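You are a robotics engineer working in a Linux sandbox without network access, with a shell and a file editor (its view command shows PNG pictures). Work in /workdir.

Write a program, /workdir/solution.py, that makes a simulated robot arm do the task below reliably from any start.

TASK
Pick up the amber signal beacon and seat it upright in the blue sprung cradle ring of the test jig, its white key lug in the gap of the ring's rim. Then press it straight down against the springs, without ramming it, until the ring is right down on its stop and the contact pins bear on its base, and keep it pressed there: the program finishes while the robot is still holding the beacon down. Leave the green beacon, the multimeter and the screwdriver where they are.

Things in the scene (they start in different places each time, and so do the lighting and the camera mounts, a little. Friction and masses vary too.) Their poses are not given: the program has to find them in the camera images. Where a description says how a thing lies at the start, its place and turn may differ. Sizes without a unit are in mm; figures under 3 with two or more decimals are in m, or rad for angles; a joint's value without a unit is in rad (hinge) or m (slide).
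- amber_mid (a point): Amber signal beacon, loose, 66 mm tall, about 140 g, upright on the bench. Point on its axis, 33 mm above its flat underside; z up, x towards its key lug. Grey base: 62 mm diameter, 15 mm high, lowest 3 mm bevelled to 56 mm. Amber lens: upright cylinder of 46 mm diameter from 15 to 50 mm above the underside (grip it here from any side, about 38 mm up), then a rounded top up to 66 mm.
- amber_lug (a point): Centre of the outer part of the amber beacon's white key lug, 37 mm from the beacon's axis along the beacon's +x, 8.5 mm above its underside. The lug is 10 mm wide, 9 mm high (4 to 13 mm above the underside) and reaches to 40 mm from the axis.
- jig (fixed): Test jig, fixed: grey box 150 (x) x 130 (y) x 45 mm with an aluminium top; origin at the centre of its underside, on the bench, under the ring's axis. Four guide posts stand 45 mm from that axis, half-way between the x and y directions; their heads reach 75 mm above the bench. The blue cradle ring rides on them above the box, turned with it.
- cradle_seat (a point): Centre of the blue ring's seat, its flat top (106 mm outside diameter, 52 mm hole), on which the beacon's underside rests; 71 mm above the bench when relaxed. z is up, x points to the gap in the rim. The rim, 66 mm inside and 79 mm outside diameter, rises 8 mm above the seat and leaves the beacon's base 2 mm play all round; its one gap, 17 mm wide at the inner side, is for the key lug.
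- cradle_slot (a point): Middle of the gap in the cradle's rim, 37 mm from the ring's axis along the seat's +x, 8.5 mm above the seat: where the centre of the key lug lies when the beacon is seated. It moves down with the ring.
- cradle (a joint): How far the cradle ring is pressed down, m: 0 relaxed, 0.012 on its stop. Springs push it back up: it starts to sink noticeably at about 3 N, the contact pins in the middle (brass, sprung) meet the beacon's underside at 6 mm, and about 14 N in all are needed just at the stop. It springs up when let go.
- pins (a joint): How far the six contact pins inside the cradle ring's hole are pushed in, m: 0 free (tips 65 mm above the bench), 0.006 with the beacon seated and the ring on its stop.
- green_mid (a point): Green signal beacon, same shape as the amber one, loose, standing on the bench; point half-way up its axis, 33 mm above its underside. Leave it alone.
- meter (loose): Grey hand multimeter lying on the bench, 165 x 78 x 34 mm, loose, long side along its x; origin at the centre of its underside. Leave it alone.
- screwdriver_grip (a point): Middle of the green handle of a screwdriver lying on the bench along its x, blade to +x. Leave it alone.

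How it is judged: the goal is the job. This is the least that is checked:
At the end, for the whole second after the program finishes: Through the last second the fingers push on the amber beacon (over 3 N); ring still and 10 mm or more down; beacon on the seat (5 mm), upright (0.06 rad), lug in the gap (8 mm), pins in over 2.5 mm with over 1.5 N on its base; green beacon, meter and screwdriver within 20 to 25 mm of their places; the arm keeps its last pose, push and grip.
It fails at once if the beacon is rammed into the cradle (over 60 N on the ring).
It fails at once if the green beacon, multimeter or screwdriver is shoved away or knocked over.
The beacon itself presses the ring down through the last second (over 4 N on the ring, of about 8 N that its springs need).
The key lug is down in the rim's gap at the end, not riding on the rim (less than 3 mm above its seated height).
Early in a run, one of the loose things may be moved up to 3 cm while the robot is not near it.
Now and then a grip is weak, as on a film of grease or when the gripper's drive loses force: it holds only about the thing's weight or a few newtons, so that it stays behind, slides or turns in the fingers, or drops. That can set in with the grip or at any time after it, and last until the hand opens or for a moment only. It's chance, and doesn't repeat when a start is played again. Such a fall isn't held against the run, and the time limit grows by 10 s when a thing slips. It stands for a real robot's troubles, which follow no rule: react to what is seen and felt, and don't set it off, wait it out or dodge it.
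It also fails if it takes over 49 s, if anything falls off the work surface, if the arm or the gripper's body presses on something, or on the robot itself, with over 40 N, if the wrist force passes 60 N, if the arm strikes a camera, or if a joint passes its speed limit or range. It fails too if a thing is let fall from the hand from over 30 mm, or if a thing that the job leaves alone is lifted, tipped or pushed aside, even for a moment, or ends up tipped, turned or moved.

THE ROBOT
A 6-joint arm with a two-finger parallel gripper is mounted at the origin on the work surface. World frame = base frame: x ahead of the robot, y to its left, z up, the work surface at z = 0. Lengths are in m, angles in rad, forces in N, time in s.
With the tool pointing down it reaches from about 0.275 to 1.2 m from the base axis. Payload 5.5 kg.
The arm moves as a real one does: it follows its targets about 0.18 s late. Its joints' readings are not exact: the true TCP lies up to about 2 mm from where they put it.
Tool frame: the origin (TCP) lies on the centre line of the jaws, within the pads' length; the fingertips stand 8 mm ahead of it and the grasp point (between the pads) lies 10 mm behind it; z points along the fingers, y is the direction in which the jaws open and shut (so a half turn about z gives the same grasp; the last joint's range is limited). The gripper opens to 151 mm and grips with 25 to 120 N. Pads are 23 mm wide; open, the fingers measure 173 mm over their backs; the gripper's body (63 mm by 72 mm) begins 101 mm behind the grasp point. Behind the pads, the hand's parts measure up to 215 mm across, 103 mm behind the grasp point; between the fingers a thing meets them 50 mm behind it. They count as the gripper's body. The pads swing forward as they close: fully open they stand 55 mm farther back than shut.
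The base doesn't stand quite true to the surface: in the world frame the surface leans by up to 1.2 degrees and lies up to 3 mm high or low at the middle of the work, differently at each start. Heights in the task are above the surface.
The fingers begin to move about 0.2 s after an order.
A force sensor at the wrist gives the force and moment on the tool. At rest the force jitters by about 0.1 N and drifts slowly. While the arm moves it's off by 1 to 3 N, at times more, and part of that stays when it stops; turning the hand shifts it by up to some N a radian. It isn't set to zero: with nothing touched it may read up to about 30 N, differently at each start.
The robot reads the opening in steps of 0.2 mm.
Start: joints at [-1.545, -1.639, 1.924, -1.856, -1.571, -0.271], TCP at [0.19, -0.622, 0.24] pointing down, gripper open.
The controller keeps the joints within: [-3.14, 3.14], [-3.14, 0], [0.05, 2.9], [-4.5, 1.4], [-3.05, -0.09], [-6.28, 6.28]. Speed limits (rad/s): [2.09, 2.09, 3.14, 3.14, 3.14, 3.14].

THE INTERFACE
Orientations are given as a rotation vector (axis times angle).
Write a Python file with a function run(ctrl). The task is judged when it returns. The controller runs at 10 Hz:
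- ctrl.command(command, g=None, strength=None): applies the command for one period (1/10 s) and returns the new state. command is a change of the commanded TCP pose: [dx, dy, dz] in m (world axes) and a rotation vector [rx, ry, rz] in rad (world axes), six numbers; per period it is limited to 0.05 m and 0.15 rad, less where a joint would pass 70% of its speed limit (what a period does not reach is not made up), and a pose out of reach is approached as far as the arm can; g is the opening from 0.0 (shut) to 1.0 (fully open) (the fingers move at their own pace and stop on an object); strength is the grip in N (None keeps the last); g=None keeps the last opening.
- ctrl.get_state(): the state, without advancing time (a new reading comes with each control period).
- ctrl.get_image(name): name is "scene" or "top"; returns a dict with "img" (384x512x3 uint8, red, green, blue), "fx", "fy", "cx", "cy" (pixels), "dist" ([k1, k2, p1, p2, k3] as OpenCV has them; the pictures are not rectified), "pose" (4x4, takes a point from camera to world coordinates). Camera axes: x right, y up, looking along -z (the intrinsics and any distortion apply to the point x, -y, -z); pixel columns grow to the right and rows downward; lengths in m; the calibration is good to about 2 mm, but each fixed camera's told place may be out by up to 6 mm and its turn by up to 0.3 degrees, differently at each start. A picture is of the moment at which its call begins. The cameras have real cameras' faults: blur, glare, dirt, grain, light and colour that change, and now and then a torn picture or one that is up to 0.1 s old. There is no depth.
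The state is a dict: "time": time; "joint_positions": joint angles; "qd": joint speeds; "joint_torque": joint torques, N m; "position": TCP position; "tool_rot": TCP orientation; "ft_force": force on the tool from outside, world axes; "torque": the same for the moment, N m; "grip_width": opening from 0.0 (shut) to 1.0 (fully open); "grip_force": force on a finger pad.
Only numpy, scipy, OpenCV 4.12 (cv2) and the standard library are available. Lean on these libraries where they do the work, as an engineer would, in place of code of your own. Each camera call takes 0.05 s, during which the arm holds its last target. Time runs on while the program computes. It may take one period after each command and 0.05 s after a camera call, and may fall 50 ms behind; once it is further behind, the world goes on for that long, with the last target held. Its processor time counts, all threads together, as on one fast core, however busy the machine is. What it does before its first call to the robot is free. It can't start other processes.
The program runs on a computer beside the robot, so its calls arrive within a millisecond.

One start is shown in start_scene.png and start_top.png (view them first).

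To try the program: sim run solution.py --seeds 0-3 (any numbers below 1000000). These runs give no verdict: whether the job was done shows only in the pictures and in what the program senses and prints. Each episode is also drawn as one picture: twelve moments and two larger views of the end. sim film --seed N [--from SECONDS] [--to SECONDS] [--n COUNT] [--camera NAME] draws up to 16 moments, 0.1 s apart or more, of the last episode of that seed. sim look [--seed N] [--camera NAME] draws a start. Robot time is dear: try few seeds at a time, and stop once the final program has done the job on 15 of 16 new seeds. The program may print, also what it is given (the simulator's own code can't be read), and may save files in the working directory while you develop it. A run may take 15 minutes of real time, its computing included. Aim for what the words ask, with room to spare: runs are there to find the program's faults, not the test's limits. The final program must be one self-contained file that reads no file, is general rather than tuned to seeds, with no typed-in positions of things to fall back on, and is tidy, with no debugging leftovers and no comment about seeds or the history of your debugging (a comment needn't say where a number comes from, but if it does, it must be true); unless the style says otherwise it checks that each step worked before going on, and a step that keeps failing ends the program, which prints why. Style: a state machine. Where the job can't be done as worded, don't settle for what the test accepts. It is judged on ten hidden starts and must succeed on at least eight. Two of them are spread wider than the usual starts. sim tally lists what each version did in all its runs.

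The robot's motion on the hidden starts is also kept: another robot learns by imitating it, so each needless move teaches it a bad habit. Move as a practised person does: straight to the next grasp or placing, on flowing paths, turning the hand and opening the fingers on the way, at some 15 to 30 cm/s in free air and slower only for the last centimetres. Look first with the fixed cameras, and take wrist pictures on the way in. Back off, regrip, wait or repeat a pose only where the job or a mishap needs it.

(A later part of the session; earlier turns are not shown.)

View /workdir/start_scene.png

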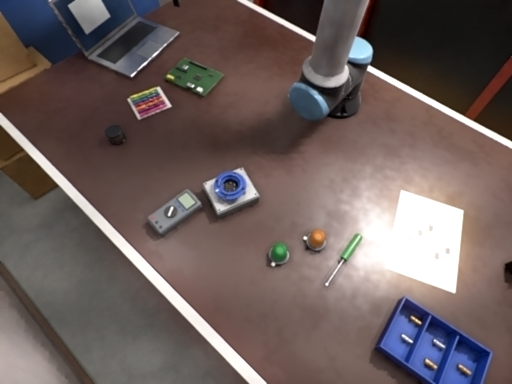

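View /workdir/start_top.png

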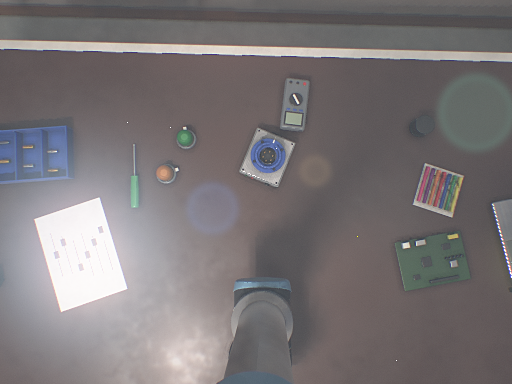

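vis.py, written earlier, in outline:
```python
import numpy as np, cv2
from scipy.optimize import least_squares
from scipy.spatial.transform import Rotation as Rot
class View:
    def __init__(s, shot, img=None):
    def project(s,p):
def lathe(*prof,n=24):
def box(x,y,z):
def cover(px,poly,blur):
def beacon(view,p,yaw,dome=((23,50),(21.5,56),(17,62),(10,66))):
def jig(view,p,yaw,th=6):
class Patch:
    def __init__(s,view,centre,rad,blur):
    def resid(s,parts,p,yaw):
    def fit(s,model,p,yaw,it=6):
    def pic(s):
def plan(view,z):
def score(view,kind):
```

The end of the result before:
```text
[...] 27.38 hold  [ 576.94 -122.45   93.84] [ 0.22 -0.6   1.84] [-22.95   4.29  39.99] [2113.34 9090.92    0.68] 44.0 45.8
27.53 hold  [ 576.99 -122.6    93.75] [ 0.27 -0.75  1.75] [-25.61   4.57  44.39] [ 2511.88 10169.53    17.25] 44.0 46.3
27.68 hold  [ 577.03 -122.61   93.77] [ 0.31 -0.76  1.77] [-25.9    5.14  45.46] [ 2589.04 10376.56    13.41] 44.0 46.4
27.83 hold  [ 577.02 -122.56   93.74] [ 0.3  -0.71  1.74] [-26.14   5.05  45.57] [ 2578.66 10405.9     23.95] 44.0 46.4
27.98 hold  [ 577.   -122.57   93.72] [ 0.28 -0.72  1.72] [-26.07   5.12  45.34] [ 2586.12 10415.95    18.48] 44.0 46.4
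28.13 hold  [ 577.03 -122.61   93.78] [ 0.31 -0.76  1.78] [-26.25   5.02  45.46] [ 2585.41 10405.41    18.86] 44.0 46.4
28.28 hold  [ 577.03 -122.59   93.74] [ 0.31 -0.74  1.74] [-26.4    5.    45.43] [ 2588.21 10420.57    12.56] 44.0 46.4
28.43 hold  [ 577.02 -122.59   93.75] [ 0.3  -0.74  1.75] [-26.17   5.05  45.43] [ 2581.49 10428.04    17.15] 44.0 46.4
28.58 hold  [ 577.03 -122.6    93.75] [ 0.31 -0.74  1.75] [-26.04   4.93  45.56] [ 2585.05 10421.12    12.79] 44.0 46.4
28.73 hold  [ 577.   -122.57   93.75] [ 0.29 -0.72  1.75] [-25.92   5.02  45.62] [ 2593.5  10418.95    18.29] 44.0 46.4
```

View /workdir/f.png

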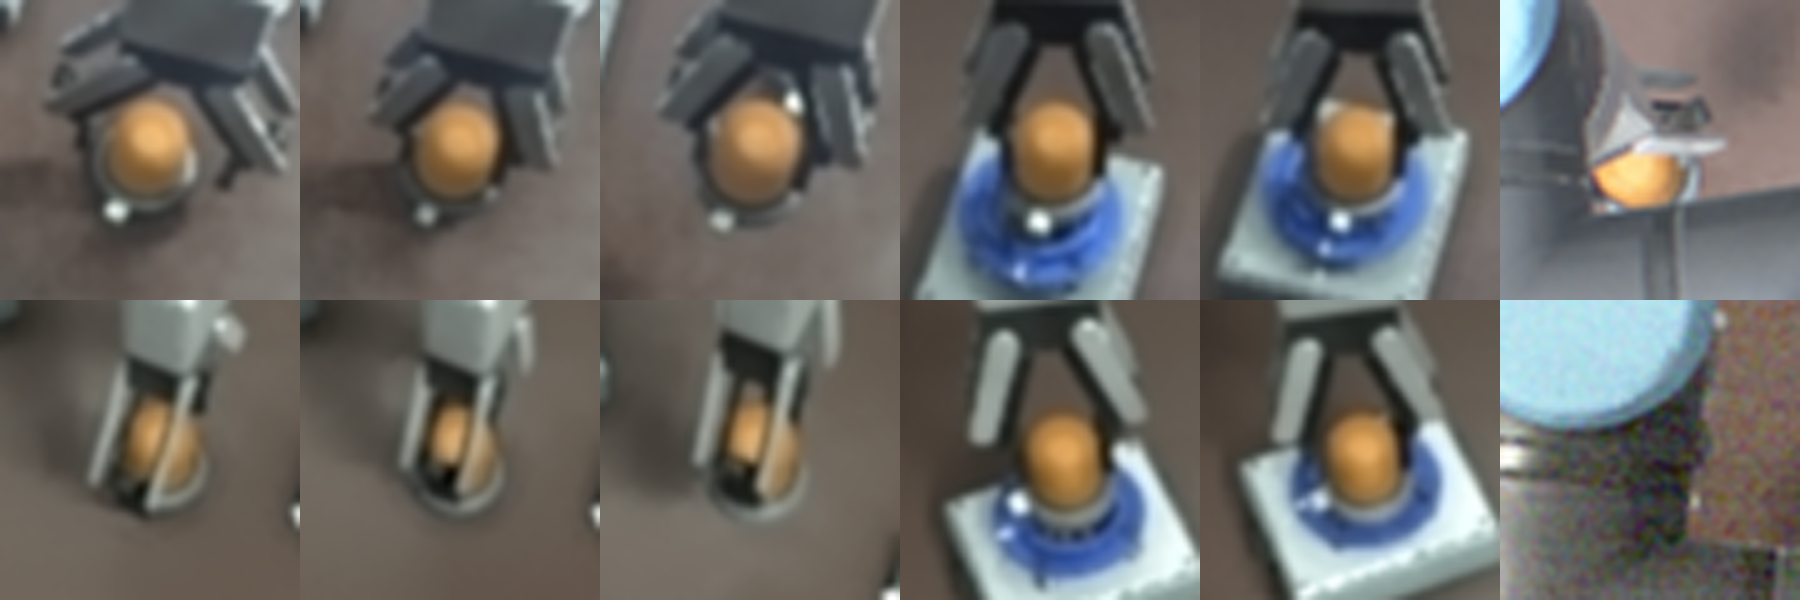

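```bash
cd /workdir; cat > t3.py <<'E'
from vis import *
import pickle,sys
from multiprocessing import Pool
np.set_printoptions(precision=2,suppress=True,linewidth=200)
def prep(img,sy):
    y=cv2.cvtColor(img.astype(np.float32),cv2.COLOR_RGB2YCrCb)
    y[...,0]=cv2.GaussianBlur(y[...,0],(0,0),sy); y[...,1:]*=1.6
    return y
def bmodel(t):
    def m(view,p,yaw):
        lug=[(box((t[0],40),(-5,5),(4,13)),0),(box((t[0],40),(-5,5),(13,)),0)]
        base=[(lathe((28,0),(31,3),(31,15)),1),(lathe((t[1],15)),1),(lathe((t[2],15),(t[2],t[3])),0)]
        lens=[(lathe((23,t[3]),(23,50),(t[4],56),(t[5],62),(t[6],66)),2),(lathe((t[10],t[11]),(t[6],66)),1),(lathe((t[7],66)),0)]
        d=view.eye-p
        front=d[0]*np.cos(yaw)+d[1]*np.sin(yaw)>0
        return (base+lug if front else lug+base)+lens
    return m
def jmodel(t):
    def m(view,p,yaw):
        posts=[(lathe((t[6],71),(t[6],75),n=8)+[.0318*a,.0318*b,0],0) for a in(-1,1) for b in(-1,1)]
        return [(box((-75,75),(-65,65),(0,t[0])),1),(box((-t[1],t[1]),(-t[1]+10,t[1]-10),(45,)),2),
      (lathe((53,t[2]),(53,71),n=32),1),(lathe((53,71),n=32),1),(lathe((39.5,71),(39.5,79)),1),(lathe((39.5,79)),1),(lathe((33,79)),1),(lathe((26,71)),1),(lathe((t[7],t[10])),0),(box((t[3],t[4]),(-t[5],t[5]),(71,)),0)]+posts
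    return m
kind=sys.argv[1]
if kind=='b': t=np.array([30,30,26,16,21.5,17,10,10,.8,1.1,20,58.]);mk=bmodel;st=np.array([.5]*8+[.04,.04,.5,.5])
else: t=np.array([44,73,65,41,52,2,3,20,.8,1.1,55]);mk=jmodel;st=np.array([.5]*8+[.04,.04,.5])
items=[]
for k in range(12):
    d=pickle.load(open(f'd/cap{k}.pkl','rb'))
    V=[View(d[n][0],np.mean([x['img'] for x in d[n]],0)) for n in('top','scene')]
    for kd in (('amber','green') if kind=='b' else ('ring',)):
        o,a,b=find(V,kd)
        for c,(v,(p,sc)) in enumerate(zip(V,o)):
            v2=View(d[('top','scene')[c]][0],prep(v.img,(.7,.6)[c]))
            P=Patch(v2,p+[0,0,.04 if kd=='ring' else .025],.115 if kd=='ring' else .055,t[8+c])
            if c==0:
                ys=np.arange(0,6.28,.2) if kind=='b' else np.arange(-1,1,.1); cc=[(P.resid(mk(t)(v,p,y),p,y)**2).mean() for y in ys]; y0=ys[np.argmin(cc)]
            items.append([P,c,p,y0])
def work(a):
    i,t,p,y=a;P,c=items[i][:2];P.blur=t[8+c]
    p,y=P.fit(mk(t),p,y,5); sw=np.sqrt(P.w)[:,None]
    def f(t,p=p,y=y):
        P.blur=t[8+c]; return (P.resid(mk(t)(P.view,p,y),p,y)*sw).ravel()
    r=f(t);J=np.array([f(t+d)-r for d in np.diag(st)]+[f(t,p+[3e-4,0,0])-r,f(t,p+[0,3e-4,0])-r,f(t,p,y+.01)-r]).T
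    n=len(t);J=J[:,:n]-J[:,n:]@np.linalg.lstsq(J[:,n:],J[:,:n],rcond=None)[0]
    s=(r*r).mean()
    return p,y,J.T@J/s,J.T@r/s,s
with Pool(4) as pool:
  for it in range(10):
    o=pool.map(work,[(i,t,x[2],x[3]) for i,x in enumerate(items)])
    for x,r in zip(items,o): x[2:]=r[:2]
    H=sum(r[2] for r in o);g=sum(r[3] for r in o)
    dy=np.degrees([b[1]-a[1] for a,b in zip(o[::2],o[1::2])])
    print(t,np.mean(np.log([r[4] for r in o])),np.median(abs(dy)))
    t=t-np.clip(1.3*np.linalg.solve(H+np.eye(len(t))*3,g),-5,5)*st
print(dy)
E
export OMP_NUM_THREADS=1; python3 t3.py b; python3 t3.py j
```

```text
[30.  30.  26.  16.  21.5 17.  10.  10.   0.8  1.1 20.  58. ] 2.173649415013458 1.1663999976519035
[29.31 30.68 24.8  18.5  22.62 17.21 10.   10.86  0.78  1.3  19.44 60.5 ] 2.0435802455216394 1.3255452688079872
[28.87 30.65 24.68 20.69 22.55 17.21 10.   11.04  0.77  1.5  19.03 62.19] 1.9814174701435041 1.672248752529269
[28.62 30.66 24.59 21.73 22.49 17.21 10.   10.93  0.76  1.63 18.63 62.4 ] 1.9579641410012627 1.6236068810016855
[28.48 30.67 24.53 22.04 22.45 17.21 10.   10.8   0.75  1.68 18.34 62.38] 1.9514945760118938 1.761942297080422
[28.39 30.68 24.49 22.15 22.43 17.21 10.   10.72  0.74  1.71 18.14 62.37] 1.946192122380798 1.7439540020560171
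[28.33 30.68 24.46 22.16 22.43 17.21 10.   10.66  0.74  1.72 17.98 62.39] 1.9437948791588493 1.721842286798568
[28.3  30.67 24.45 22.13 22.43 17.21 10.   10.62  0.73  1.72 17.86 62.4 ] 1.9446240879727565 1.6817088643248899
[28.27 30.67 24.45 22.15 22.43 17.21 10.   10.59  0.73  1.72 17.76 62.4 ] 1.9436272770975105 1.6924567018309036
[28.26 30.66 24.46 22.11 22.44 17.21 10.   10.57  0.72  1.72 17.68 62.41] 1.9435747173331681 1.681316727887022
[-1.94  1.22 -2.15  1.37  5.48 -0.8   0.67 -1.51  2.72 -2.28  1.46  1.98 26.38 -0.92 -3.44 -1.85 -0.67 -3.48  3.75  0.16  2.28  0.46 -1.23  0.53]
[44.  73.  65.  41.  52.   2.   3.  20.   0.8  1.1 55. ] 3.2342599253102713 0.6214445833509061
[43.91 72.36 63.04 42.29 51.27  1.47  3.09 18.71  0.81  1.3  57.5 ] 3.199089017086482 0.7457012247671977
[43.19 71.98 60.59 42.3  51.35  1.67  3.24 17.53  0.76  1.42 60.  ] 3.1795690791136373 0.846814906912575
[41.6  71.76 58.17 42.19 51.52  1.93  3.39 16.6   0.72  1.48 62.5 ] 3.167746809545175 0.9178243750944866
[39.52 71.6  55.88 42.1  51.63  2.14  3.5  15.96  0.69  1.5  65.  ] 3.1557744960255234 0.988270570415724
[37.33 71.48 53.84 42.02 51.67  2.25  3.57 15.65  0.67  1.5  67.5 ] 3.146050444418838 1.0546819102896978
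[35.44 71.39 52.14 41.95 51.65  2.29  3.61 15.65  0.66  1.5  70.  ] 3.138534393173353 1.107579665742272
[34.07 71.33 50.79 41.9  51.63  2.32  3.63 15.82  0.66  1.49 70.28] 3.133733157923642 1.1140653107471779
[32.93 71.3  49.79 41.88 51.61  2.34  3.64 15.94  0.65  1.49 70.22] 3.133758170327308 0.8251275673185052
[32.03 71.28 49.04 41.87 51.58  2.35  3.65 16.02  0.65  1.48 70.16] 3.1323395054998806 0.6966836867151032
[ 0.22  1.43  1.71  1.44  3.03  0.09  0.9   0.5  -0.2   2.35  0.21  0.1 ]
```

```bash
cd /workdir; cat > t4.py <<'E'
from vis import *
import pickle
np.set_printoptions(precision=2,suppress=True,linewidth=200)
out=[]
for k in (1,9,11,8):
    d=pickle.load(open(f'd/cap{k}.pkl','rb'))
    V=[View(d[n][0]) for n in('top','scene')]
    out.append(np.vstack([np.hstack([plan(v,.04)[::-1,::-1,::-1]]+[np.dstack([np.clip(score(v,kd)[::-1,::-1],0,1)**2*255]*3) for kd in('amber','green')]) for v in V]))
cv2.imwrite('f.png',np.vstack([np.hstack(out[:2]),np.hstack(out[2:])]))
# blur of luma and chroma
for k in range(12):
    d=pickle.load(open(f'd/cap{k}.pkl','rb'))
    V=[View(d[n][0],np.mean([x['img'] for x in d[n]],0)) for n in('top','scene')]
    o,a,b=find(V,'amber');res=[]
    for v,(p,_) in zip(V,o):
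        v.img=cv2.cvtColor(v.img,cv2.COLOR_RGB2YCrCb)
        P=Patch(v,p+[0,0,.025],.055,.8)
        if v is V[0]:
            ys=np.arange(0,6.28,.2); c=[(P.resid(beacon(v,p,y),p,y)**2).mean() for y in ys]; y0=ys[np.argmin(c)]
        p,y=P.fit(beacon,p,y0);P.w[:]=1;bs=np.arange(.3,2.5,.1);c=[]
        for P.blur in bs: e=(P.resid(beacon(v,p,y),p,y)**2).mean(0);c.append([e[0],e[1]+e[2]])
        res.append(bs[np.argmin(c,0)])
    print(k,res,[np.abs(d[n][0]['img']*1.-d[n][1]['img']).mean().round(1) for n in('top','scene')])
E
python3 t4.py
```

View /workdir/f.png

```text
0 [array([0.4, 0.5]), array([0.8, 2.4])] [np.float64(2.1), np.float64(9.2)]
1 [array([0.3, 0.5]), array([0.8, 2.3])] [np.float64(1.4), np.float64(2.7)]
2 [array([0.3, 0.7]), array([1.7, 2.4])] [np.float64(13.5), np.float64(1.6)]
3 [array([0.6, 0.6]), array([0.7, 2.4])] [np.float64(8.0), np.float64(5.7)]
4 [array([0.4, 0.5]), array([0.5, 2.4])] [np.float64(3.5), np.float64(1.9)]
5 [array([0.3, 0.6]), array([0.7, 2.3])] [np.float64(3.8), np.float64(4.3)]
6 [array([0.4, 0.5]), array([0.8, 2.4])] [np.float64(16.3), np.float64(3.3)]
7 [array([0.4, 0.5]), array([0.5, 2.4])] [np.float64(3.7), np.float64(0.8)]
8 [array([0.3, 0.7]), array([0.8, 2.3])] [np.float64(5.6), np.float64(2.3)]
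9 [array([1. , 0.8]), array([1. , 2.4])] [np.float64(22.9), np.float64(2.0)]
10 [array([0.3, 0.5]), array([0.8, 2.4])] [np.float64(4.0), np.float64(1.2)]
11 [array([0.3, 0.5]), array([0.9, 2.3])] [np.float64(16.9), np.float64(1.6)]
[ WARN:0@0.968] global loadsave.cpp:1063 imwrite_ Unsupported depth image for selected encoder is fallbacked to CV_8U.
```

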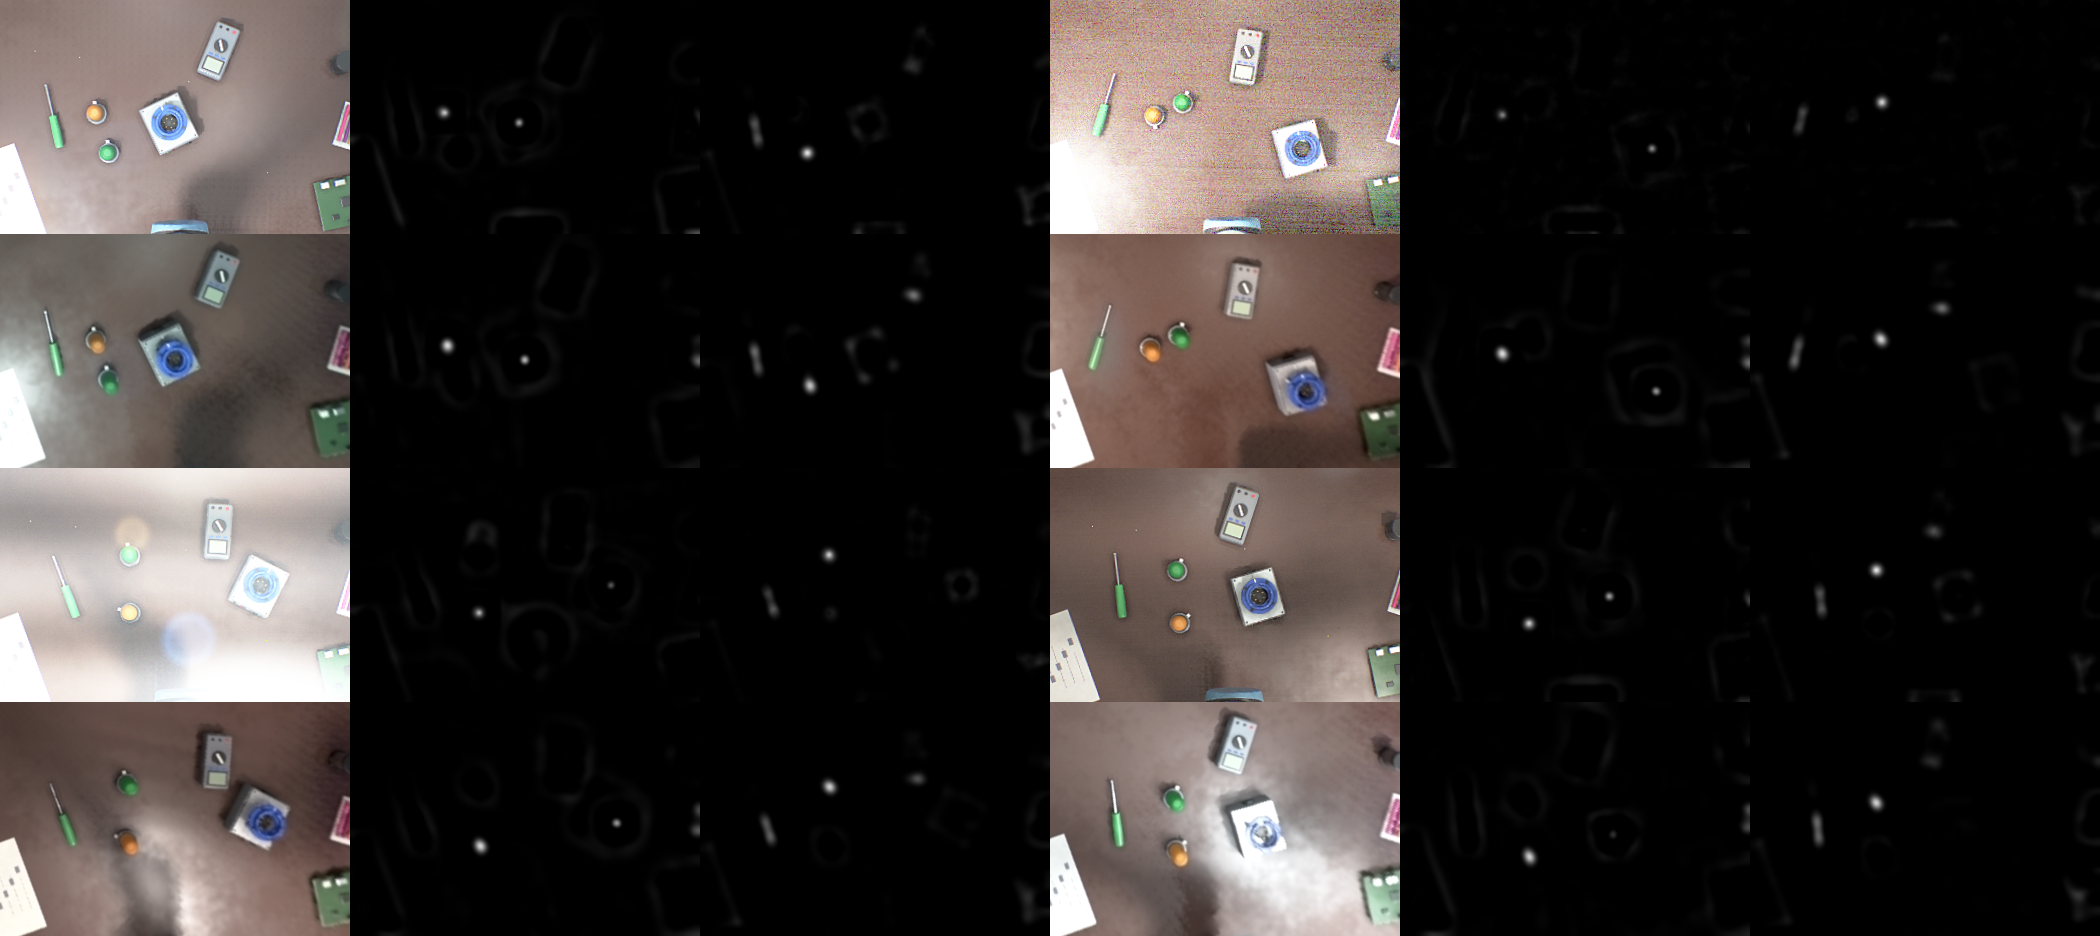

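```bash
cd /workdir; cat > solution.py <<'E'
"""Seat the amber beacon in the jig's sprung cradle and hold it down on the stop.

Things are located by fitting their known shapes to the camera pictures. A Kalman
filter joins these sightings with the errors of the camera mounts and the lean of
the bench. The beacon is sighted again in the fingers on its way into the ring, and
the wrist force tells whether it went in. Units are m, rad, N and s; the shapes are
written in mm. A hand pose is (x, y, z, yaw) with the tool pointing down.
"""
import copy

import cv2
import numpy as np
from scipy.spatial.transform import Rotation

cv2.setNumThreads(1)

UP = np.array([0.0, 0.0, 1.0])

# Beacon and jig
SEAT_HEIGHT = 0.071
RIM_HEIGHT = 0.079
RING_TRAVEL = 0.012
LENS_DIAMETER = 0.046

# Hand
FULL_OPENING = 0.151
OPENING = 0.078
GRIP_FORCE = 60.0
GRIP_HEIGHT = 0.029         # TCP above the beacon's underside
SENSOR_HEIGHT = 0.33        # force sensor above the beacon's underside

# Motion
PERIOD = 0.1
SPEED = 0.28
ACCELERATION = 0.55
TURN_RATE = 1.3
TRAVEL_HEIGHT = 0.15        # TCP above the bench, hand empty
CARRY_HEIGHT = 0.110        # beacon's underside above the bench
ENTRY_HEIGHT = 0.094        # likewise, where the slow descent into the ring begins
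ENTRY_SPEED = 0.025
BUMP_FORCE = 14.0

# Pressing
TOUCH_FORCE = 2.0
HOLD_FORCE = 21.0
SEATED_FORCE = 10.3         # shortly before the stop: more with the pins, less without

MAX_GRASPS = 5
MAX_SEATINGS = 5


class Failure(Exception):
    """The job cannot go on; the message says why."""


def wrap(angle):
    return (angle + np.pi) % (2 * np.pi) - np.pi


def turn(yaw):
    c, s = np.cos(yaw), np.sin(yaw)
    return np.array([[c, -s, 0.0], [s, c, 0.0], [0.0, 0.0, 1.0]])


def bearing(vector):
    return np.arctan2(vector[1], vector[0])


def limited(vector, length):
    return vector * min(1.0, length / (np.linalg.norm(vector) + 1e-12))


# ---------------------------------------------------------------------------------
# Shapes: lists of (corners of a convex part, number of shading terms), far to near
# ---------------------------------------------------------------------------------

FLAT, SLOPED, CURVED = 1, 3, 6


def lathe(*profile, sides=20):
    """Corners of a solid of revolution given as (radius, height) pairs."""
    a = np.arange(sides) * 2 * np.pi / sides
    rim = np.c_[np.cos(a), np.sin(a)] * 2 / (1 + np.cos(np.pi / sides))
    return np.vstack([np.c_[r * rim, np.full(sides, z)] for r, z in profile]) / 1000


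def box(xs, ys, zs):
    return np.array([[x, y, z] for x in xs for y in ys for z in zs]) / 1000


LUG = [(box((29, 40), (-5, 5), (4, 13)), FLAT), (box((29, 40), (-5, 5), (13,)), FLAT)]
BASE = [(lathe((28, 0), (31, 3), (31, 15)), SLOPED), (lathe((30.5, 15)), SLOPED),
        (lathe((25, 15), (25, 17)), FLAT)]
LENS = [(lathe((23, 17), (23, 50), (22, 56), (17.5, 62), (10, 66)), CURVED),
        (lathe((22, 54), (17.5, 62), (10, 66)), SLOPED), (lathe((10.5, 66)), FLAT)]
JIG = [(box((-75, 75), (-65, 65), (0, 43)), SLOPED),
       (box((-75, 75), (-65, 65), (43,)), SLOPED),
       (box((-72, 72), (-62, 62), (45,)), CURVED),
       (lathe((53, 65), (53, 71), sides=28), SLOPED), (lathe((53, 71), sides=28), SLOPED),
       (lathe((39.5, 71), (39.5, 79)), SLOPED), (lathe((39.5, 79)), SLOPED),
       (lathe((33, 79)), SLOPED), (lathe((26, 71)), SLOPED)]
GAP_MARK = box((42, 51.5), (-2, 2), (71,))
FINGER = [(box((-11.5, 11.5), (23, 31), (-5, 28)), FLAT),
          (np.vstack([box((-14, 14), (30, 50), (26, 36)),
                      box((-14, 14), (10, 30), (85,))]), SLOPED)]


def beacon_shape(view, place, yaw):
    lug_in_front = np.cos(bearing(view.eye - place) - yaw) > 0
    return (BASE + LUG if lug_in_front else LUG + BASE) + LENS


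def finger_shapes(view, hand):
    """The parts of the two fingers in the world, as (behind the lens, before it)."""
    behind, before = [], []
    for yaw in (hand[3], hand[3] + np.pi):
        near = np.sin(bearing(view.eye - hand[:3]) - yaw) > 0
        (before if near else behind).extend(
            (corners @ turn(yaw).T + hand[:3], terms) for corners, terms in FINGER)
    return behind, before


# ---------------------------------------------------------------------------------
# Pictures
# ---------------------------------------------------------------------------------

class View:
    """A picture, or the median of several, with its camera's calibration."""

    # Blur of the brightness, and further blur of the colour, in pixels
    BLUR = {"top": (0.6, 0.4), "scene": (0.85, 2.2)}

    def __init__(self, name, shots):
        self.name = name
        images = [shot["img"] for shot in shots]
        if len(images) == 3:
            a, b, c = images
            images = [cv2.max(cv2.min(a, b), cv2.min(cv2.max(a, b), c))]
        self.rgb = cv2.GaussianBlur(images[-1].astype(np.float32), (3, 3), 0.5)
        self.ycc = cv2.cvtColor(self.rgb, cv2.COLOR_RGB2YCrCb)
        shot = shots[-1]
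        self.focal = np.array([shot["fx"], shot["fy"]])
        self.centre = np.array([shot["cx"], shot["cy"]])
        self.radial = np.asarray(shot["dist"])[[0, 1, 4]]
        pose = np.asarray(shot["pose"])
        self.axes = pose[:3, :3] * [1, -1, -1]
        self.eye = pose[:3, 3]

    def project(self, points):
        q = (points - self.eye) @ self.axes
        n = q[..., :2] / q[..., 2:]
        r2 = n[..., :1] ** 2 + n[..., 1:] ** 2
        k1, k2, k3 = self.radial
        return n * (1 + r2 * (k1 + r2 * (k2 + r2 * k3))) * self.focal + self.centre

    def sample(self, points):
        """Colours seen at a two-dimensional array of world points."""
        return cv2.remap(self.rgb, self.project(points).astype(np.float32), None,
                         cv2.INTER_LINEAR, borderMode=cv2.BORDER_REPLICATE)


CELL = 0.004
WORK_AREA = ((0.2, -0.5), (0.92, 0.56))
# Height, colour direction, inner and outer radius of each thing's coloured part
BLOBS = {"amber": (0.040, (1.0, -0.1, -0.9), 0.0, 0.025),
         "green": (0.040, (-0.7, 1.0, -0.3), 0.0, 0.025),
         "ring": (SEAT_HEIGHT, (-0.8, -0.2, 1.0), 0.026, 0.053)}


def spot(views, kind, area=WORK_AREA, floor=0.0):
    """Rough place of a thing by its colour: (point under it, score 0..1) per view."""
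    height, colour, inner, outer = BLOBS[kind]
    axes = [np.arange(low, high, CELL) for low, high in zip(*area)]
    grid = np.dstack(np.meshgrid(*axes, [floor + height], indexing="ij"))
    n = int((outer + 0.02) / CELL)
    r = np.hypot(*np.mgrid[-n:n + 1, -n:n + 1]) * CELL
    kernel = cv2.GaussianBlur(np.float32((r >= inner) & (r <= outer)), (0, 0), 0.8)
    kernel -= kernel.mean()
    kernel /= np.linalg.norm(kernel)
    scores = []
    for view in views:
        tint = view.sample(grid) @ np.float32(colour)
        tint = np.maximum(tint - np.median(tint[::3, ::3]), 0)
        variance = cv2.blur(tint ** 2, kernel.shape) - cv2.blur(tint, kernel.shape) ** 2
        scores.append(cv2.filter2D(tint, -1, kernel)
                      / np.sqrt((np.abs(variance) + 36) * kernel.size))
    joint = cv2.blur(sum(cv2.dilate(s, np.ones((7, 7))) for s in scores), (5, 5))
    near = np.zeros(joint.shape, np.uint8)
    cv2.circle(near, cv2.minMaxLoc(joint)[3], 6, 1, -1)
    peaks = [cv2.minMaxLoc(s, near) for s in scores]
    return [(grid[row, col] - height * UP, score) for _, score, _, (col, row) in peaks]


class Patch:
    """Fits a shape to a piece of a picture.

    The shape's parts are drawn for a trial pose, their colours and shading follow by
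    least squares, and the pose is moved until the drawing matches the picture.
    """

    def __init__(self, view, middle, radius, backdrop=None, behind=(), before=()):
        self.view = view
        pixels = radius * view.focal[0] / ((middle - view.eye) @ view.axes[:, 2])
        half = 2 * int(pixels / 2 + 1)
        self.size = 2 * half + 1
        self.origin = np.round(view.project(middle))
        v, u = np.mgrid[-half:half + 1, -half:half + 1].reshape(2, -1).astype(np.float32)
        self.pixels = np.array([u, v])
        u, v = u / half, v / half
        self.shading = np.array([np.ones_like(u), u, v, u * u, u * v, v * v])

        self.blur, colour_blur = View.BLUR[view.name]
        line = np.arange(self.size)
        smear = np.exp(-0.5 * ((line[::2, None] - line) / colour_blur) ** 2)
        self.smear = np.float32(smear / smear.sum(1, keepdims=True))

        self.data = self._channels(view)
        self.backdrop = backdrop and self._channels(backdrop)
        disc = np.float32(u * u + v * v <= 1.1)
        self.inside = [disc, disc.reshape(self.size, -1)[::2, ::2].ravel()]
        self.weights = list(self.inside)
        self.behind = [(self._cover(corners), terms) for corners, terms in behind]
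        self.before = [(self._cover(corners), terms) for corners, terms in before]

    def _channels(self, view):
        """Brightness of every pixel, and colour of every second one."""
        corner = self.origin - self.size // 2
        piece = cv2.warpAffine(view.ycc, np.c_[np.eye(2), -corner], (self.size,) * 2,
                               borderMode=cv2.BORDER_REPLICATE)
        return [piece[..., :1].reshape(-1, 1), piece[::2, ::2, 1:].reshape(-1, 2)]

    def _cover(self, corners):
        """Share of each pixel that a convex part covers."""
        hull = cv2.convexHull(np.float32(self.view.project(corners) - self.origin))[:, 0]
        edges = np.concatenate([hull[1:], hull[:1]]) - hull
        normals = edges[:, ::-1] * np.float32([1, -1])
        normals /= np.hypot(*edges.T)[:, None] + 1e-9
        outside = (normals @ self.pixels - (normals * hull).sum(1)[:, None]).max(0)
        return 0.5 - 0.5 * np.tanh(outside * (0.85 / self.blur))

    def residuals(self, shape, place, yaw):
        """Picture minus drawing, as [brightness, colour]."""
        rotation = turn(yaw).T
        layers = [(self._cover(corners @ rotation + place), terms) for corners, terms in shape]
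        free, terms_drawn = np.ones(self.size ** 2, np.float32), []
        for cover, terms in reversed(self.behind + layers + self.before):
            seen = cover * free
            free = free - seen
            terms_drawn.append(seen * self.shading[:terms])
        sharp = np.vstack(terms_drawn + [free * self.shading])
        soft = self.smear @ sharp.reshape(-1, self.size, self.size) @ self.smear.T
        bases = [sharp, soft.reshape(len(sharp), -1)]
        result = []
        for i, (basis, data, weight) in enumerate(zip(bases, self.data, self.weights)):
            if self.backdrop:
                basis = np.vstack([basis, basis[-CURVED] * self.backdrop[i].T / 100])
            basis = basis.astype(float)
            weighted = basis * weight
            colours = np.linalg.solve(weighted @ basis.T + 1e-3 * np.eye(len(basis)),
                                      weighted @ data)
            result.append(data - basis.T @ colours)
        return result

    def fit(self, shape, place, yaw, rounds=4):
        """Best place (at the given height) and yaw near the given ones."""
        steps = np.array([0.0004, 0.0004, 0.015])
        x = np.array([place[0], place[1], yaw])

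        def misfit(pose):
            return self.residuals(shape, np.array([pose[0], pose[1], place[2]]), pose[2])

        def flat(parts):
            return np.concatenate([(r * np.sqrt(w)[:, None]).ravel()
                                   for r, w in zip(parts, self.weights)])

        for _ in range(rounds):
            for i, r in enumerate(misfit(x)):
                square = (r * r).sum(1)
                scale = 4 * square[self.inside[i] > 0].mean() + 4
                self.weights[i] = self.inside[i] * COLOUR_WEIGHT[i] / (1 + square / scale)
            now = flat(misfit(x))
            slopes = np.array([flat(misfit(x + d)) - now for d in np.diag(steps)])
            move = np.linalg.solve(slopes @ slopes.T + np.eye(3), -slopes @ now)
            x = x + np.clip(1.3 * move, -12, 12) * steps
            if np.abs(move).max() < 0.3:
                break
        return np.array([x[0], x[1], place[2]]), x[2]


COLOUR_WEIGHT = (1.0, 8.0)


def brightness_round(view, place, radii, height):
    """Bearings all round an axis, and the mean brightness at the given radii on each."""
    angles = np.radians(np.arange(0, 360, 2))
    points = np.array([[place + (r * np.cos(a), r * np.sin(a), height) for a in angles]
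                       for r in radii])
    return angles, view.sample(points).min(2).mean(0)


def lug_bearing(view, place):
    """Bearing of the white lug, and how well it stands out against the rest."""
    angles, level = brightness_round(view, place, (0.034, 0.036, 0.038), 0.013)
    level = level - (np.roll(level, 9) + np.roll(level, -9)) / 2
    level = sum(np.roll(level, k) for k in range(-2, 3)) / 5
    best = level.argmax()
    rest = level[np.abs(wrap(angles - angles[best])) > 0.6]
    return angles[best], level[best] / (rest.max() + 2)


def sight_beacon(view, place, yaw=None, rounds=4, **surroundings):
    """Fit a beacon near a place: (underside's centre, lug bearing)."""
    patch = Patch(view, place + 0.027 * UP, 0.056, **surroundings)
    if yaw is None:
        place, _ = patch.fit(BASE + LENS, place, 0.0, 2)
        yaw, _ = lug_bearing(view, place)
    return patch.fit(beacon_shape(view, place, yaw), place, yaw, rounds)


def sight_jig(view, place, yaw=None):
    """Fit the jig near a place: (underside's centre, bearing of the gap)."""
    patch = Patch(view, place + 0.04 * UP, 0.112)
    if yaw is not None:
        return patch.fit(JIG, place, yaw, 5)
    yaw = min(np.radians(np.arange(0, 180, 10)),
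              key=lambda a: np.square(patch.residuals(JIG[2:5:2], place, a)[0]).sum())
    place, yaw = patch.fit(JIG, place, yaw, 5)
    angles, level = brightness_round(view, place, (0.044, 0.047, 0.050), SEAT_HEIGHT)
    return place, max((yaw, yaw + np.pi),
                      key=lambda a: level[np.abs(wrap(angles - a)) < 0.05].mean())


# ---------------------------------------------------------------------------------
# Where things are
# ---------------------------------------------------------------------------------

class Estimate:
    """Kalman filter over the mount errors, the bench's plane and the things' places.

    "hold" is the beacon's underside as seen from the TCP, in axes turned with the hand.
    """

    SPREADS = {"top": [0.0035] * 3 + [0.0025] * 3, "scene": [0.0035] * 3 + [0.0025] * 3,
               "bench": [0.002, 0.01, 0.01], "ring": [0.1] * 2, "amber": [0.1] * 2,
               "green": [0.1] * 2, "hold": [0.1] * 3}
    SIGHTING_ERROR = {"top": 0.0005, "scene": 0.0007}

    def __init__(self, middle):
        self.middle = middle[:2]
        ends = np.cumsum([len(s) for s in self.SPREADS.values()])
        self.part = {name: slice(end - len(s), end)
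                     for (name, s), end in zip(self.SPREADS.items(), ends)}
        self.x = np.zeros(ends[-1])
        self.cov = np.diag(np.concatenate(list(self.SPREADS.values())) ** 2)

    def _rows(self, **blocks):
        rows = np.zeros((3, len(self.x)))
        for name, block in blocks.items():
            rows[:, self.part[name]] = block
        return rows

    def _standing(self, name, near):
        """Rows that give the point of the bench under a thing."""
        plane = np.outer(UP, [1.0, *(near[:2] - self.middle)])
        return self._rows(bench=plane, **{name: np.eye(3, 2)})

    def _update(self, rows, values, error):
        gain = np.linalg.solve(rows @ self.cov @ rows.T + np.diag(np.square(error)),
                               rows @ self.cov).T
        self.x = self.x + gain @ (values - rows @ self.x)
        self.cov = self.cov - gain @ rows @ self.cov
        self.cov = (self.cov + self.cov.T) / 2

    def _sight(self, view, rows, offset, seen, height, error):
        """The point rows @ x + offset lies on the line of sight through seen."""
        ray = seen + height * UP - view.eye
        across = np.linalg.svd(ray[None])[2][1:]
        mount = self._rows(**{view.name: np.c_[np.eye(3), np.cross(np.eye(3), ray).T]})
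        self._update(across @ (rows + mount), across @ (seen - offset), [error] * 2)

    def forget(self, name, near):
        part = self.part[name]
        self.cov[part, :] = self.cov[:, part] = 0
        self.cov[part, part] = np.diag(np.square(self.SPREADS[name]))
        self.x[part] = near[:len(self.SPREADS[name])]

    def saw(self, name, view, seen):
        height = 0.055 if name == "ring" else 0.03
        self._sight(view, self._standing(name, seen), 0.0, seen, height,
                    self.SIGHTING_ERROR[view.name])

    def saw_held(self, view, hand, seen):
        self._sight(view, self._rows(hold=turn(hand[3])), hand[:3], seen, 0.03,
                    self.SIGHTING_ERROR[view.name])

    def grasped(self, hand):
        """The jaws centre the beacon across the pads and leave the rest as it stood."""
        self.forget("hold", np.zeros(3))
        to_hand = np.diag([1.0, 0.0, 1.0]) @ turn(hand[3]).T
        rows = to_hand @ self._standing("amber", hand) - self._rows(hold=np.eye(3))
        self._update(rows, to_hand @ hand[:3], [0.0008, 0.0003, 0.0006])

    def slid(self):
        """The beacon may have slid along the fingers."""
        self.cov[self.part["hold"], self.part["hold"]] += np.diag([0.001, 0.0, 0.02]) ** 2

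    def place(self, name):
        return self._standing(name, self.x[self.part[name]]) @ self.x

    @property
    def hold(self):
        return self.x[self.part["hold"]]

    def apparent(self, view, point):
        """Where a point seems to be for a camera, given the error of its mount."""
        mount = self.x[self.part[view.name]]
        return point + mount[:3] + np.cross(mount[3:], point - view.eye)


# ---------------------------------------------------------------------------------
# Motion
# ---------------------------------------------------------------------------------

class Path:
    """Timed path through hand positions, with rounded corners and a turn on the way."""

    def __init__(self, points, radii, yaws, straight=(0.0, 0.0), end_speed=0.0):
        """straight: the lengths at the start and the end over which the hand does not turn."""
        dense = [points[0]]
        t = np.linspace(0, 1, 16)[:, None]
        for before, corner, after, radius in zip(points, points[1:], points[2:], radii):
            a = corner + limited(dense[-1] - corner, radius)
            b = corner + limited(0.6 * (after - corner), radius)
            dense.extend((1 - t) ** 2 * a + 2 * t * (1 - t) * corner + t ** 2 * b)
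        dense = np.array(dense + [points[-1]])
        lengths = np.r_[0, np.cumsum(np.linalg.norm(np.diff(dense, axis=0), axis=1) + 1e-7)]
        s = np.linspace(0, lengths[-1], 300)
        xyz = np.array([np.interp(s, lengths, c) for c in dense.T]).T

        first, last = np.minimum(straight, 0.4 * s[-1])
        share = np.clip((s - first) / (s[-1] - first - last), 0, 1)
        rate = np.clip(np.minimum(share, 1 - share) / 0.15, 0, 1)
        yaw = yaws[0] + (yaws[1] - yaws[0]) * np.cumsum(rate) / rate.sum()

        ds = s[1]
        bend = np.linalg.norm(np.gradient(np.gradient(xyz, ds, axis=0), ds, axis=0), axis=1)
        speed = np.minimum.reduce([np.full_like(s, SPEED),
                                   np.sqrt(2 * ACCELERATION / (bend + 1e-6)),
                                   TURN_RATE / (np.abs(np.gradient(yaw, ds)) + 1e-6),
                                   0.04 + end_speed + 3.0 * (s[-1] - s)])
        speed[0], speed[-1] = 0.0, end_speed
        reach = np.sqrt(speed ** 2 + 2 * ACCELERATION * np.abs(s[:, None] - s))
        speed = reach.min(1)
        self.times = np.r_[0, np.cumsum(2 * ds / (speed[1:] + speed[:-1]))]
        self.poses = np.c_[xyz, yaw]

    def at(self, time):
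        return np.array([np.interp(time, self.times, c) for c in self.poses.T])


class Arm:
    """The controller, in terms of hand poses."""

    def __init__(self, ctrl):
        self.ctrl = ctrl
        self.state = ctrl.get_state()
        self.target = np.r_[self.state["position"], self._yaw()]
        self.opening = OPENING
        self.tare()

    def _yaw(self):
        return bearing(Rotation.from_rotvec(self.state["tool_rot"]).apply([1, 0, 0]))

    @property
    def pose(self):
        return np.r_[self.state["position"], self.target[3] + wrap(self._yaw() - self.target[3])]

    @property
    def wrench(self):
        return np.r_[self.state["ft_force"], self.state["torque"]]

    @property
    def force(self):
        return (self.wrench - self.zero)[:3]

    @property
    def width(self):
        return self.state["grip_width"] * FULL_OPENING

    def tare(self):
        self.zero = self.wrench

    def look(self, name, count=1):
        return View(name, [self.ctrl.get_image(name) for _ in range(count)])

    def step(self, change=np.zeros(4)):
        """Move the target for one period."""
        move, yaw = limited(change[:3], 0.049), np.clip(change[3], -0.148, 0.148)
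        self.target = self.target + np.r_[move, yaw]
        self.state = self.ctrl.command([*move, 0.0, 0.0, yaw],
                                       self.opening / FULL_OPENING, GRIP_FORCE)

    def follow(self, path, aim=None):
        """Run along a path, yielding the distance left after each period.

        aim() is the goal as now known; the path is shifted smoothly towards it.
        """
        clock, shift, interval = 0.0, np.zeros(4), PERIOD
        while True:
            pending = aim() - path.poses[-1] - shift if aim else np.zeros(4)
            shift += np.r_[limited(0.6 * pending[:3], 0.010), np.clip(0.6 * pending[3], -0.08, 0.08)]
            left = np.linalg.norm(path.at(clock)[:3] - path.poses[-1, :3])
            if left < 0.11 and np.linalg.norm(pending * (1, 1, 0, 0.03)) > 0.007:
                interval = 0.3 * PERIOD
            change = np.abs(path.at(clock + interval) - path.at(clock))
            clock += interval / max(1.0, np.linalg.norm(change[:3]) / 0.046, change[3] / 0.145)
            then = self.state["time"]
            self.step(path.at(clock) + shift - self.target)
            yield np.linalg.norm(path.poses[-1, :3] + shift[:3] - self.pose[:3])
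            if clock >= path.times[-1]:
                return
            interval = np.clip(self.ctrl.get_state()["time"] - then, PERIOD, 2 * PERIOD)


# ---------------------------------------------------------------------------------
# The job
# ---------------------------------------------------------------------------------

class Job:
    """State machine: each state is a method that returns the next one."""

    def __init__(self, ctrl):
        self.arm = Arm(ctrl)
        self.estimate = None
        self.views = {}
        self.gap_yaw = self.lug_yaw = self.lug_in_hand = None
        self.sightings = []
        self.trim = np.zeros(4)
        self.grasps = self.seatings = 0

    def run(self):
        state = self.survey
        try:
            while state:
                print(f"{self.arm.state['time']:5.1f} s  {state.__name__}")
                state = state()
        except Failure as reason:
            print(f"Stopped: {reason}")

    # ----- states -----

    def survey(self):
        """Find the jig and both beacons with the fixed cameras."""
        for _ in range(3):
            views = [self.arm.look("top", 3), self.arm.look("scene", 3)]
            spots = {kind: spot(views, kind) for kind in BLOBS}
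            missing = [kind for kind in BLOBS if sum(score for _, score in spots[kind]) < 1.1]
            if not missing:
                break
        else:
            raise Failure(f"cannot find {' or '.join(missing)} in the pictures")
        self.views = {view.name: view for view in views}
        self.estimate = Estimate((spots["ring"][0][0] + spots["amber"][0][0]) / 2)
        for kind in BLOBS:
            self.estimate.forget(kind, spots[kind][0][0])
            sight, yaws = sight_jig if kind == "ring" else sight_beacon, [None]
            for view, (place, _) in zip(views, spots[kind]):
                place, yaw = sight(view, place, yaws[-1])
                self.estimate.saw(kind, view, place)
                yaws.append(yaw)
            if kind == "ring":
                self.gap_yaw = yaws[1]
            elif kind == "amber":
                self.lug_yaw = yaws[1]
        return self.approach

    def approach(self):
        """Bring the open hand down round the lens, watching for things that are moved."""
        arm = self.arm
        self.grasp_yaw = self.choose_grasp_yaw(arm.target[3])
        start, goal = arm.target, self.grasp_pose()
        over = np.r_[goal[:2], goal[2] - GRIP_HEIGHT + TRAVEL_HEIGHT]
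        midway = (start[:3] + over) / 2
        midway[:2] *= max(1.0, 0.42 / np.linalg.norm(midway[:2]))
        path = Path([start[:3], midway, over, goal[:3]], (0.2, 0.065),
                    (start[3], goal[3]), straight=(0.0, 0.11))
        arm.opening = OPENING
        for count, left in enumerate(arm.follow(path, self.grasp_pose)):
            if left > 0.075:
                arm.tare()
                if left < 0.55 and count % 2 == 0:
                    self.watch_beacons()
            elif np.linalg.norm(arm.force) > BUMP_FORCE:
                raise Failure("bump")
        return self.grasp

    def grasp(self):
        """Close the fingers and check that they hold the lens."""
        arm = self.arm
        self.grasps += 1
        arm.step(self.grasp_pose() - arm.target)
        arm.opening = 0.0
        for _ in range(12):
            width = arm.width
            arm.step()
            if width < OPENING - 0.01 and width - arm.width < 0.002:
                break
        if abs(arm.width - LENS_DIAMETER) > 0.006:
            raise Failure("missed")
        self.estimate.grasped(arm.target)
        self.lug_in_hand = self.lug_yaw - arm.target[3]
        self.sightings, self.trim = [], np.zeros(4)
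        return self.carry

    def carry(self):
        """Lift the beacon and take it over the ring, turning its lug to the gap."""
        arm = self.arm
        start, goal = arm.target, self.seat_pose(ENTRY_HEIGHT)
        height = goal[2] + CARRY_HEIGHT - ENTRY_HEIGHT
        path = Path([start[:3], np.r_[start[:2], height], np.r_[goal[:2], height], goal[:3]],
                    (0.06, 0.03), (start[3], goal[3]), straight=(0.04, 0.02),
                    end_speed=ENTRY_SPEED)
        for left in arm.follow(path, lambda: self.seat_pose(ENTRY_HEIGHT)):
            if not self.holding():
                raise Failure("lost")
            if left < 0.06:
                self.sight_held()
        return self.lower

    def lower(self):
        """Lower the beacon into the ring, steering by the pictures, until it touches."""
        arm = self.arm
        readings = [arm.wrench]
        while True:
            if not self.holding():
                raise Failure("lost")
            goal = self.seat_pose(SEAT_HEIGHT)
            clearance = arm.pose[2] - goal[2]
            if clearance < -0.012:
                raise Failure("no touch")
            change = 0.7 * (goal - arm.target)
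            if clearance > 0.010:
                self.sight_held()
                change[2] = -ENTRY_SPEED * 0.15
            else:
                change[2] = -0.002
            self.touch_height = arm.pose[2]
            arm.zero = np.median(readings[-4:], axis=0)
            arm.step(change)
            if arm.force[2] > TOUCH_FORCE:
                return self.press
            readings.append(arm.wrench)

    def press(self):
        """Press the ring down to its stop, yielding sideways, and check the pins' force."""
        arm = self.arm
        heights, forces = [], []
        for _ in range(70):
            force = arm.force
            heights.append(arm.pose[2])
            forces.append(force[2])
            if force[2] > HOLD_FORCE - 3:
                break
            to_stop = arm.target[2] - (self.touch_height - RING_TRAVEL - 0.001)
            down = np.clip(to_stop / 2, 0.00035, 0.002)
            arm.step(np.r_[self.give_way(), -down, 0.0])
        else:
            raise Failure("no stop")
        before_stop = np.interp(heights[-1] + 0.0016, heights[::-1], forces[::-1])
        print("before stop", before_stop)
        if before_stop < SEATED_FORCE:
            return None
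        return self.hold

    def hold(self):
        """Settle at the holding force and finish there."""
        arm = self.arm
        steady = 0
        for _ in range(20):
            excess = arm.force[2] - HOLD_FORCE
            steady = steady + 1 if abs(excess) < 3.5 else 0
            if steady == 4:
                print(f"Done: the beacon is held on the stop with {arm.force[2]:.0f} N")
                return None
            arm.step(np.r_[self.give_way(), np.clip(1.5e-5 * excess, -0.0003, 0.0003), 0.0])
        return self.press

    # ----- helpers -----

    def holding(self):
        return abs(self.arm.width - LENS_DIAMETER) < 0.007

    def give_way(self):
        """Sideways step that relieves the sideways force."""
        side = self.arm.force[:2]
        return limited(2.5e-5 * (side - limited(side, 0.5)), 0.0004)

    def grasp_pose(self):
        return np.r_[self.estimate.place("amber") + GRIP_HEIGHT * UP, self.grasp_yaw]

    def choose_grasp_yaw(self, current):
        """A yaw at which the fingers clear the neighbours and, at the ring, hide little."""
        amber, green, ring = (self.estimate.place(n) for n in ("amber", "green", "ring"))
        top = self.views["top"]
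        yaws = current + np.radians(np.arange(-90, 90, 3))
        jaws = np.c_[-np.sin(yaws), np.cos(yaws), np.zeros_like(yaws)]

        def crowding(centre, radius):
            along = np.clip(jaws @ (centre - amber), -0.055, 0.055)
            gap = np.linalg.norm(amber + along[:, None] * jaws - centre, axis=1) - radius - 0.02
            return (np.maximum(0.025 - gap, 0) / 0.01) ** 2

        reaches = np.array([-0.066, -0.058, -0.05, 0.05, 0.058, 0.066])[:, None, None]
        colours = top.sample(self.estimate.apparent(top, amber + 0.02 * UP) + reaches * jaws)
        odd = (colours - np.median(colours, axis=(0, 1))).max(2).clip(0, 50).mean(0)
        clutter = cv2.blur(np.tile(odd, 3)[None], (13, 1))[0, len(odd):-len(odd)] / 10

        at_ring = yaws + self.gap_yaw - self.lug_yaw
        askew = wrap(2 * (at_ring - bearing(self.views["scene"].eye - ring))) / 2
        cost = ((askew / 0.45) ** 2 + crowding(green, 0.023) + crowding(ring, 0.085)
                + clutter + 0.1 * np.abs(yaws - current))
        return yaws[cost.argmin()]

    def watch_beacons(self):
        """Check in the scene picture that the beacons are where they were."""
        view = self.arm.look("scene")
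        for kind in ("amber", "green"):
            known = self.estimate.place(kind)
            expected = self.estimate.apparent(view, known)
            area = (expected[:2] - 0.08, expected[:2] + 0.08)
            (place, score), = spot([view], kind, area, expected[2])
            if score > 0.75 and np.linalg.norm(place - expected) > 0.0065:
                print("moved", kind, place - expected)
                self.relocate(kind, view, place, known + place - expected)

    def relocate(self, kind, scene, seen, near):
        """Measure a beacon that has been moved, from above too if the arm allows."""
        self.estimate.forget(kind, near)
        top = self.arm.look("top") if kind == "amber" else None
        yaw = None
        if top:
            expected = self.estimate.apparent(top, near)
            (place, score), = spot([top], kind, (expected[:2] - 0.05, expected[:2] + 0.05))
            if score > 0.7:
                place, yaw = sight_beacon(top, place)
                self.estimate.saw(kind, top, place)
                self.views["top"], self.lug_yaw = top, yaw
        place, _ = sight_beacon(scene, seen, self.lug_yaw if kind == "amber" else None)
        self.estimate.saw(kind, scene, place)
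        self.grasp_yaw = self.choose_grasp_yaw(self.grasp_yaw)

    def current(self):
        """The estimate and the lug's bearing in the hand, with the latest sightings."""
        if not self.sightings:
            return self.estimate, self.lug_in_hand
        view, hand = self.sightings[-1][:2]
        offsets = np.array([offset for _, _, offset in self.sightings[-5:]])
        offset = np.median(offsets, axis=0)
        estimate = copy.deepcopy(self.estimate)
        estimate.saw_held(view, hand, hand[:3] + offset[:3])
        return estimate, self.lug_in_hand

    def seat_pose(self, height):
        """Hand pose with the beacon on the ring's axis, a given height above the bench."""
        estimate, lug = self.current()
        yaw = self.arm.target[3] + wrap(self.gap_yaw - lug - self.arm.target[3])
        position = estimate.place("ring") + height * UP - turn(yaw) @ estimate.hold
        return np.r_[position, yaw] + self.trim

    def sight_held(self):
        """Measure the beacon in the fingers with the scene camera."""
        hand, view = self.arm.pose, self.arm.look("scene")
        estimate, lug = self.current()
        expected = estimate.apparent(view, hand[:3] + turn(hand[3]) @ estimate.hold)
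        behind, before = finger_shapes(view, np.r_[estimate.apparent(view, hand[:3]), hand[3]])
        place, yaw = sight_beacon(view, expected, hand[3] + lug, backdrop=self.views["scene"],
                                  behind=behind, before=before)
        self.sightings.append((view, hand, np.r_[place - hand[:3], yaw - hand[3]]))


def run(ctrl):
    Job(ctrl).run()
E
cat > t5.py <<'E'
from solution import *
import pickle,time
np.set_printoptions(precision=1,suppress=True,linewidth=200)
for k in range(12):
    d=pickle.load(open(f'd/cap{k}.pkl','rb'))
    t=time.time()
    V=[View(n,d[n][:3]) for n in('top','scene')]
    sp={kd:spot(V,kd) for kd in BLOBS};t1=time.time()-t
    E=Estimate((sp['ring'][0][0]+sp['amber'][0][0])/2);o='';seen=[]
    for kd in BLOBS:
        E.forget(kd,sp[kd][0][0]);ys=[None]
        for v,(p,s) in zip(V,sp[kd]):
            p,y=(sight_jig if kd=='ring' else sight_beacon)(v,p,ys[-1]);ys.append(y);E.saw(kd,v,p);seen.append((kd,v,p))
            if v is V[0] and kd=='amber': q=lug_bearing(v,p)[1]
        o+=' | %s %.2f %.2f %6.1f %5.1f'%(kd,sp[kd][0][1],sp[kd][1][1],np.degrees(wrap(ys[1])),np.degrees(ys[2]-ys[1]))
    r=[np.linalg.norm(v.project(E.apparent(v,E.place(kd)))-v.project(p))*3 for kd,v,p in seen]
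    print(k,o,'lug %.1f'%q,np.array(r),E.x[E.part['bench']]*1e3,'%.2f %.2f'%(t1,time.time()-t))
E
export OMP_NUM_THREADS=1; python3 t5.py
```

```text
0  | amber 0.93 0.93 -159.7  -2.6 | green 0.93 0.90  -39.9   1.4 | ring 0.95 0.92  -27.9  -0.2 lug 11.3 [0.  0.1 0.2 0.3 0.2 0.2] [ 0.7 -2.5  6.5] 0.10 0.68
1  | amber 0.93 0.93   12.7  -0.3 | green 0.95 0.88    8.2   5.2 | ring 0.94 0.93   26.0   1.1 lug 13.2 [0.3 0.6 0.6 1.2 0.4 0.9] [ -0.3 -13.8  15.6] 0.07 0.57
2  | amber 0.90 0.92 -150.2   6.9 | green 0.94 0.90  -29.3  -2.5 | ring 0.94 0.91  -23.3   1.0 lug 11.5 [0.1 0.1 0.1 0.2 0.1 0.2] [-0.1 -1.9  8.1] 0.07 0.63
3  | amber 0.91 0.93   96.1  -0.7 | green 0.95 0.92  -21.6   0.1 | ring 0.94 0.92  -12.2   0.9 lug 9.9 [1.  2.  0.5 1.1 0.4 0.9] [  0.  -17.2  17.8] 0.06 0.50
4  | amber 0.92 0.95   69.4   0.7 | green 0.94 0.89   10.2  -2.1 | ring 0.94 0.91    4.7   1.1 lug 14.3 [0.5 1.  0.3 0.6 0.4 0.6] [-0.4 20.5  8.3] 0.06 0.54
5  | amber 0.95 0.93  142.7   6.3 | green 0.96 0.88  -12.0  -2.6 | ring 0.94 0.90  -23.9   0.3 lug 25.0 [0.3 0.7 0.4 0.7 0.3 0.4] [ 0.1 12.5  1.9] 0.07 0.52
6  | amber 0.92 0.93  110.3   6.1 | green 0.95 0.90   29.3  -1.4 | ring 0.92 0.90   -7.1   0.7 lug 11.0 [1.  2.  0.7 1.5 0.2 0.6] [ -0.1 -13.1   5.1] 0.05 0.56
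7  | amber 0.93 0.94  -62.5  -1.7 | green 0.95 0.87  -33.2  -2.0 | ring 0.94 0.91  -15.5   1.7 lug 8.3 [0.2 0.5 0.3 0.6 0.3 0.4] [-0.1 13.9  6.3] 0.08 0.65
8  | amber 0.93 0.90  -49.9  -4.1 | green 0.95 0.90  -23.6  -2.3 | ring 0.94 0.77   16.7  -0.2 lug 18.6 [0.1 0.2 0.  0.1 0.1 0.2] [-0.3 -0.3 -3.9] 0.05 0.52
9  | amber 0.84 0.93 -176.2   4.7 | green 0.95 0.91  -19.6  -0.8 | ring 0.91 0.91   16.4   2.2 lug 3.4 [0.7 1.6 0.8 1.5 0.2 0.3] [ 0.3 -8.9 12.3] 0.07 0.65
10  | amber 0.93 0.94   63.5   2.1 | green 0.95 0.89   -4.3   0.2 | ring 0.95 0.91  -20.0  -0.0 lug 10.7 [0.2 0.3 0.2 0.4 0.  0.2] [-0.3 -3.2  7.3] 0.06 0.54
11  | amber 0.83 0.92   72.2   4.0 | green 0.95 0.90   11.9  -1.5 | ring 0.89 0.91  -27.2   0.7 lug 11.1 [0.4 0.7 0.4 0.8 0.1 0.1] [ -0.2 -12.   -5.5] 0.06 0.51
```

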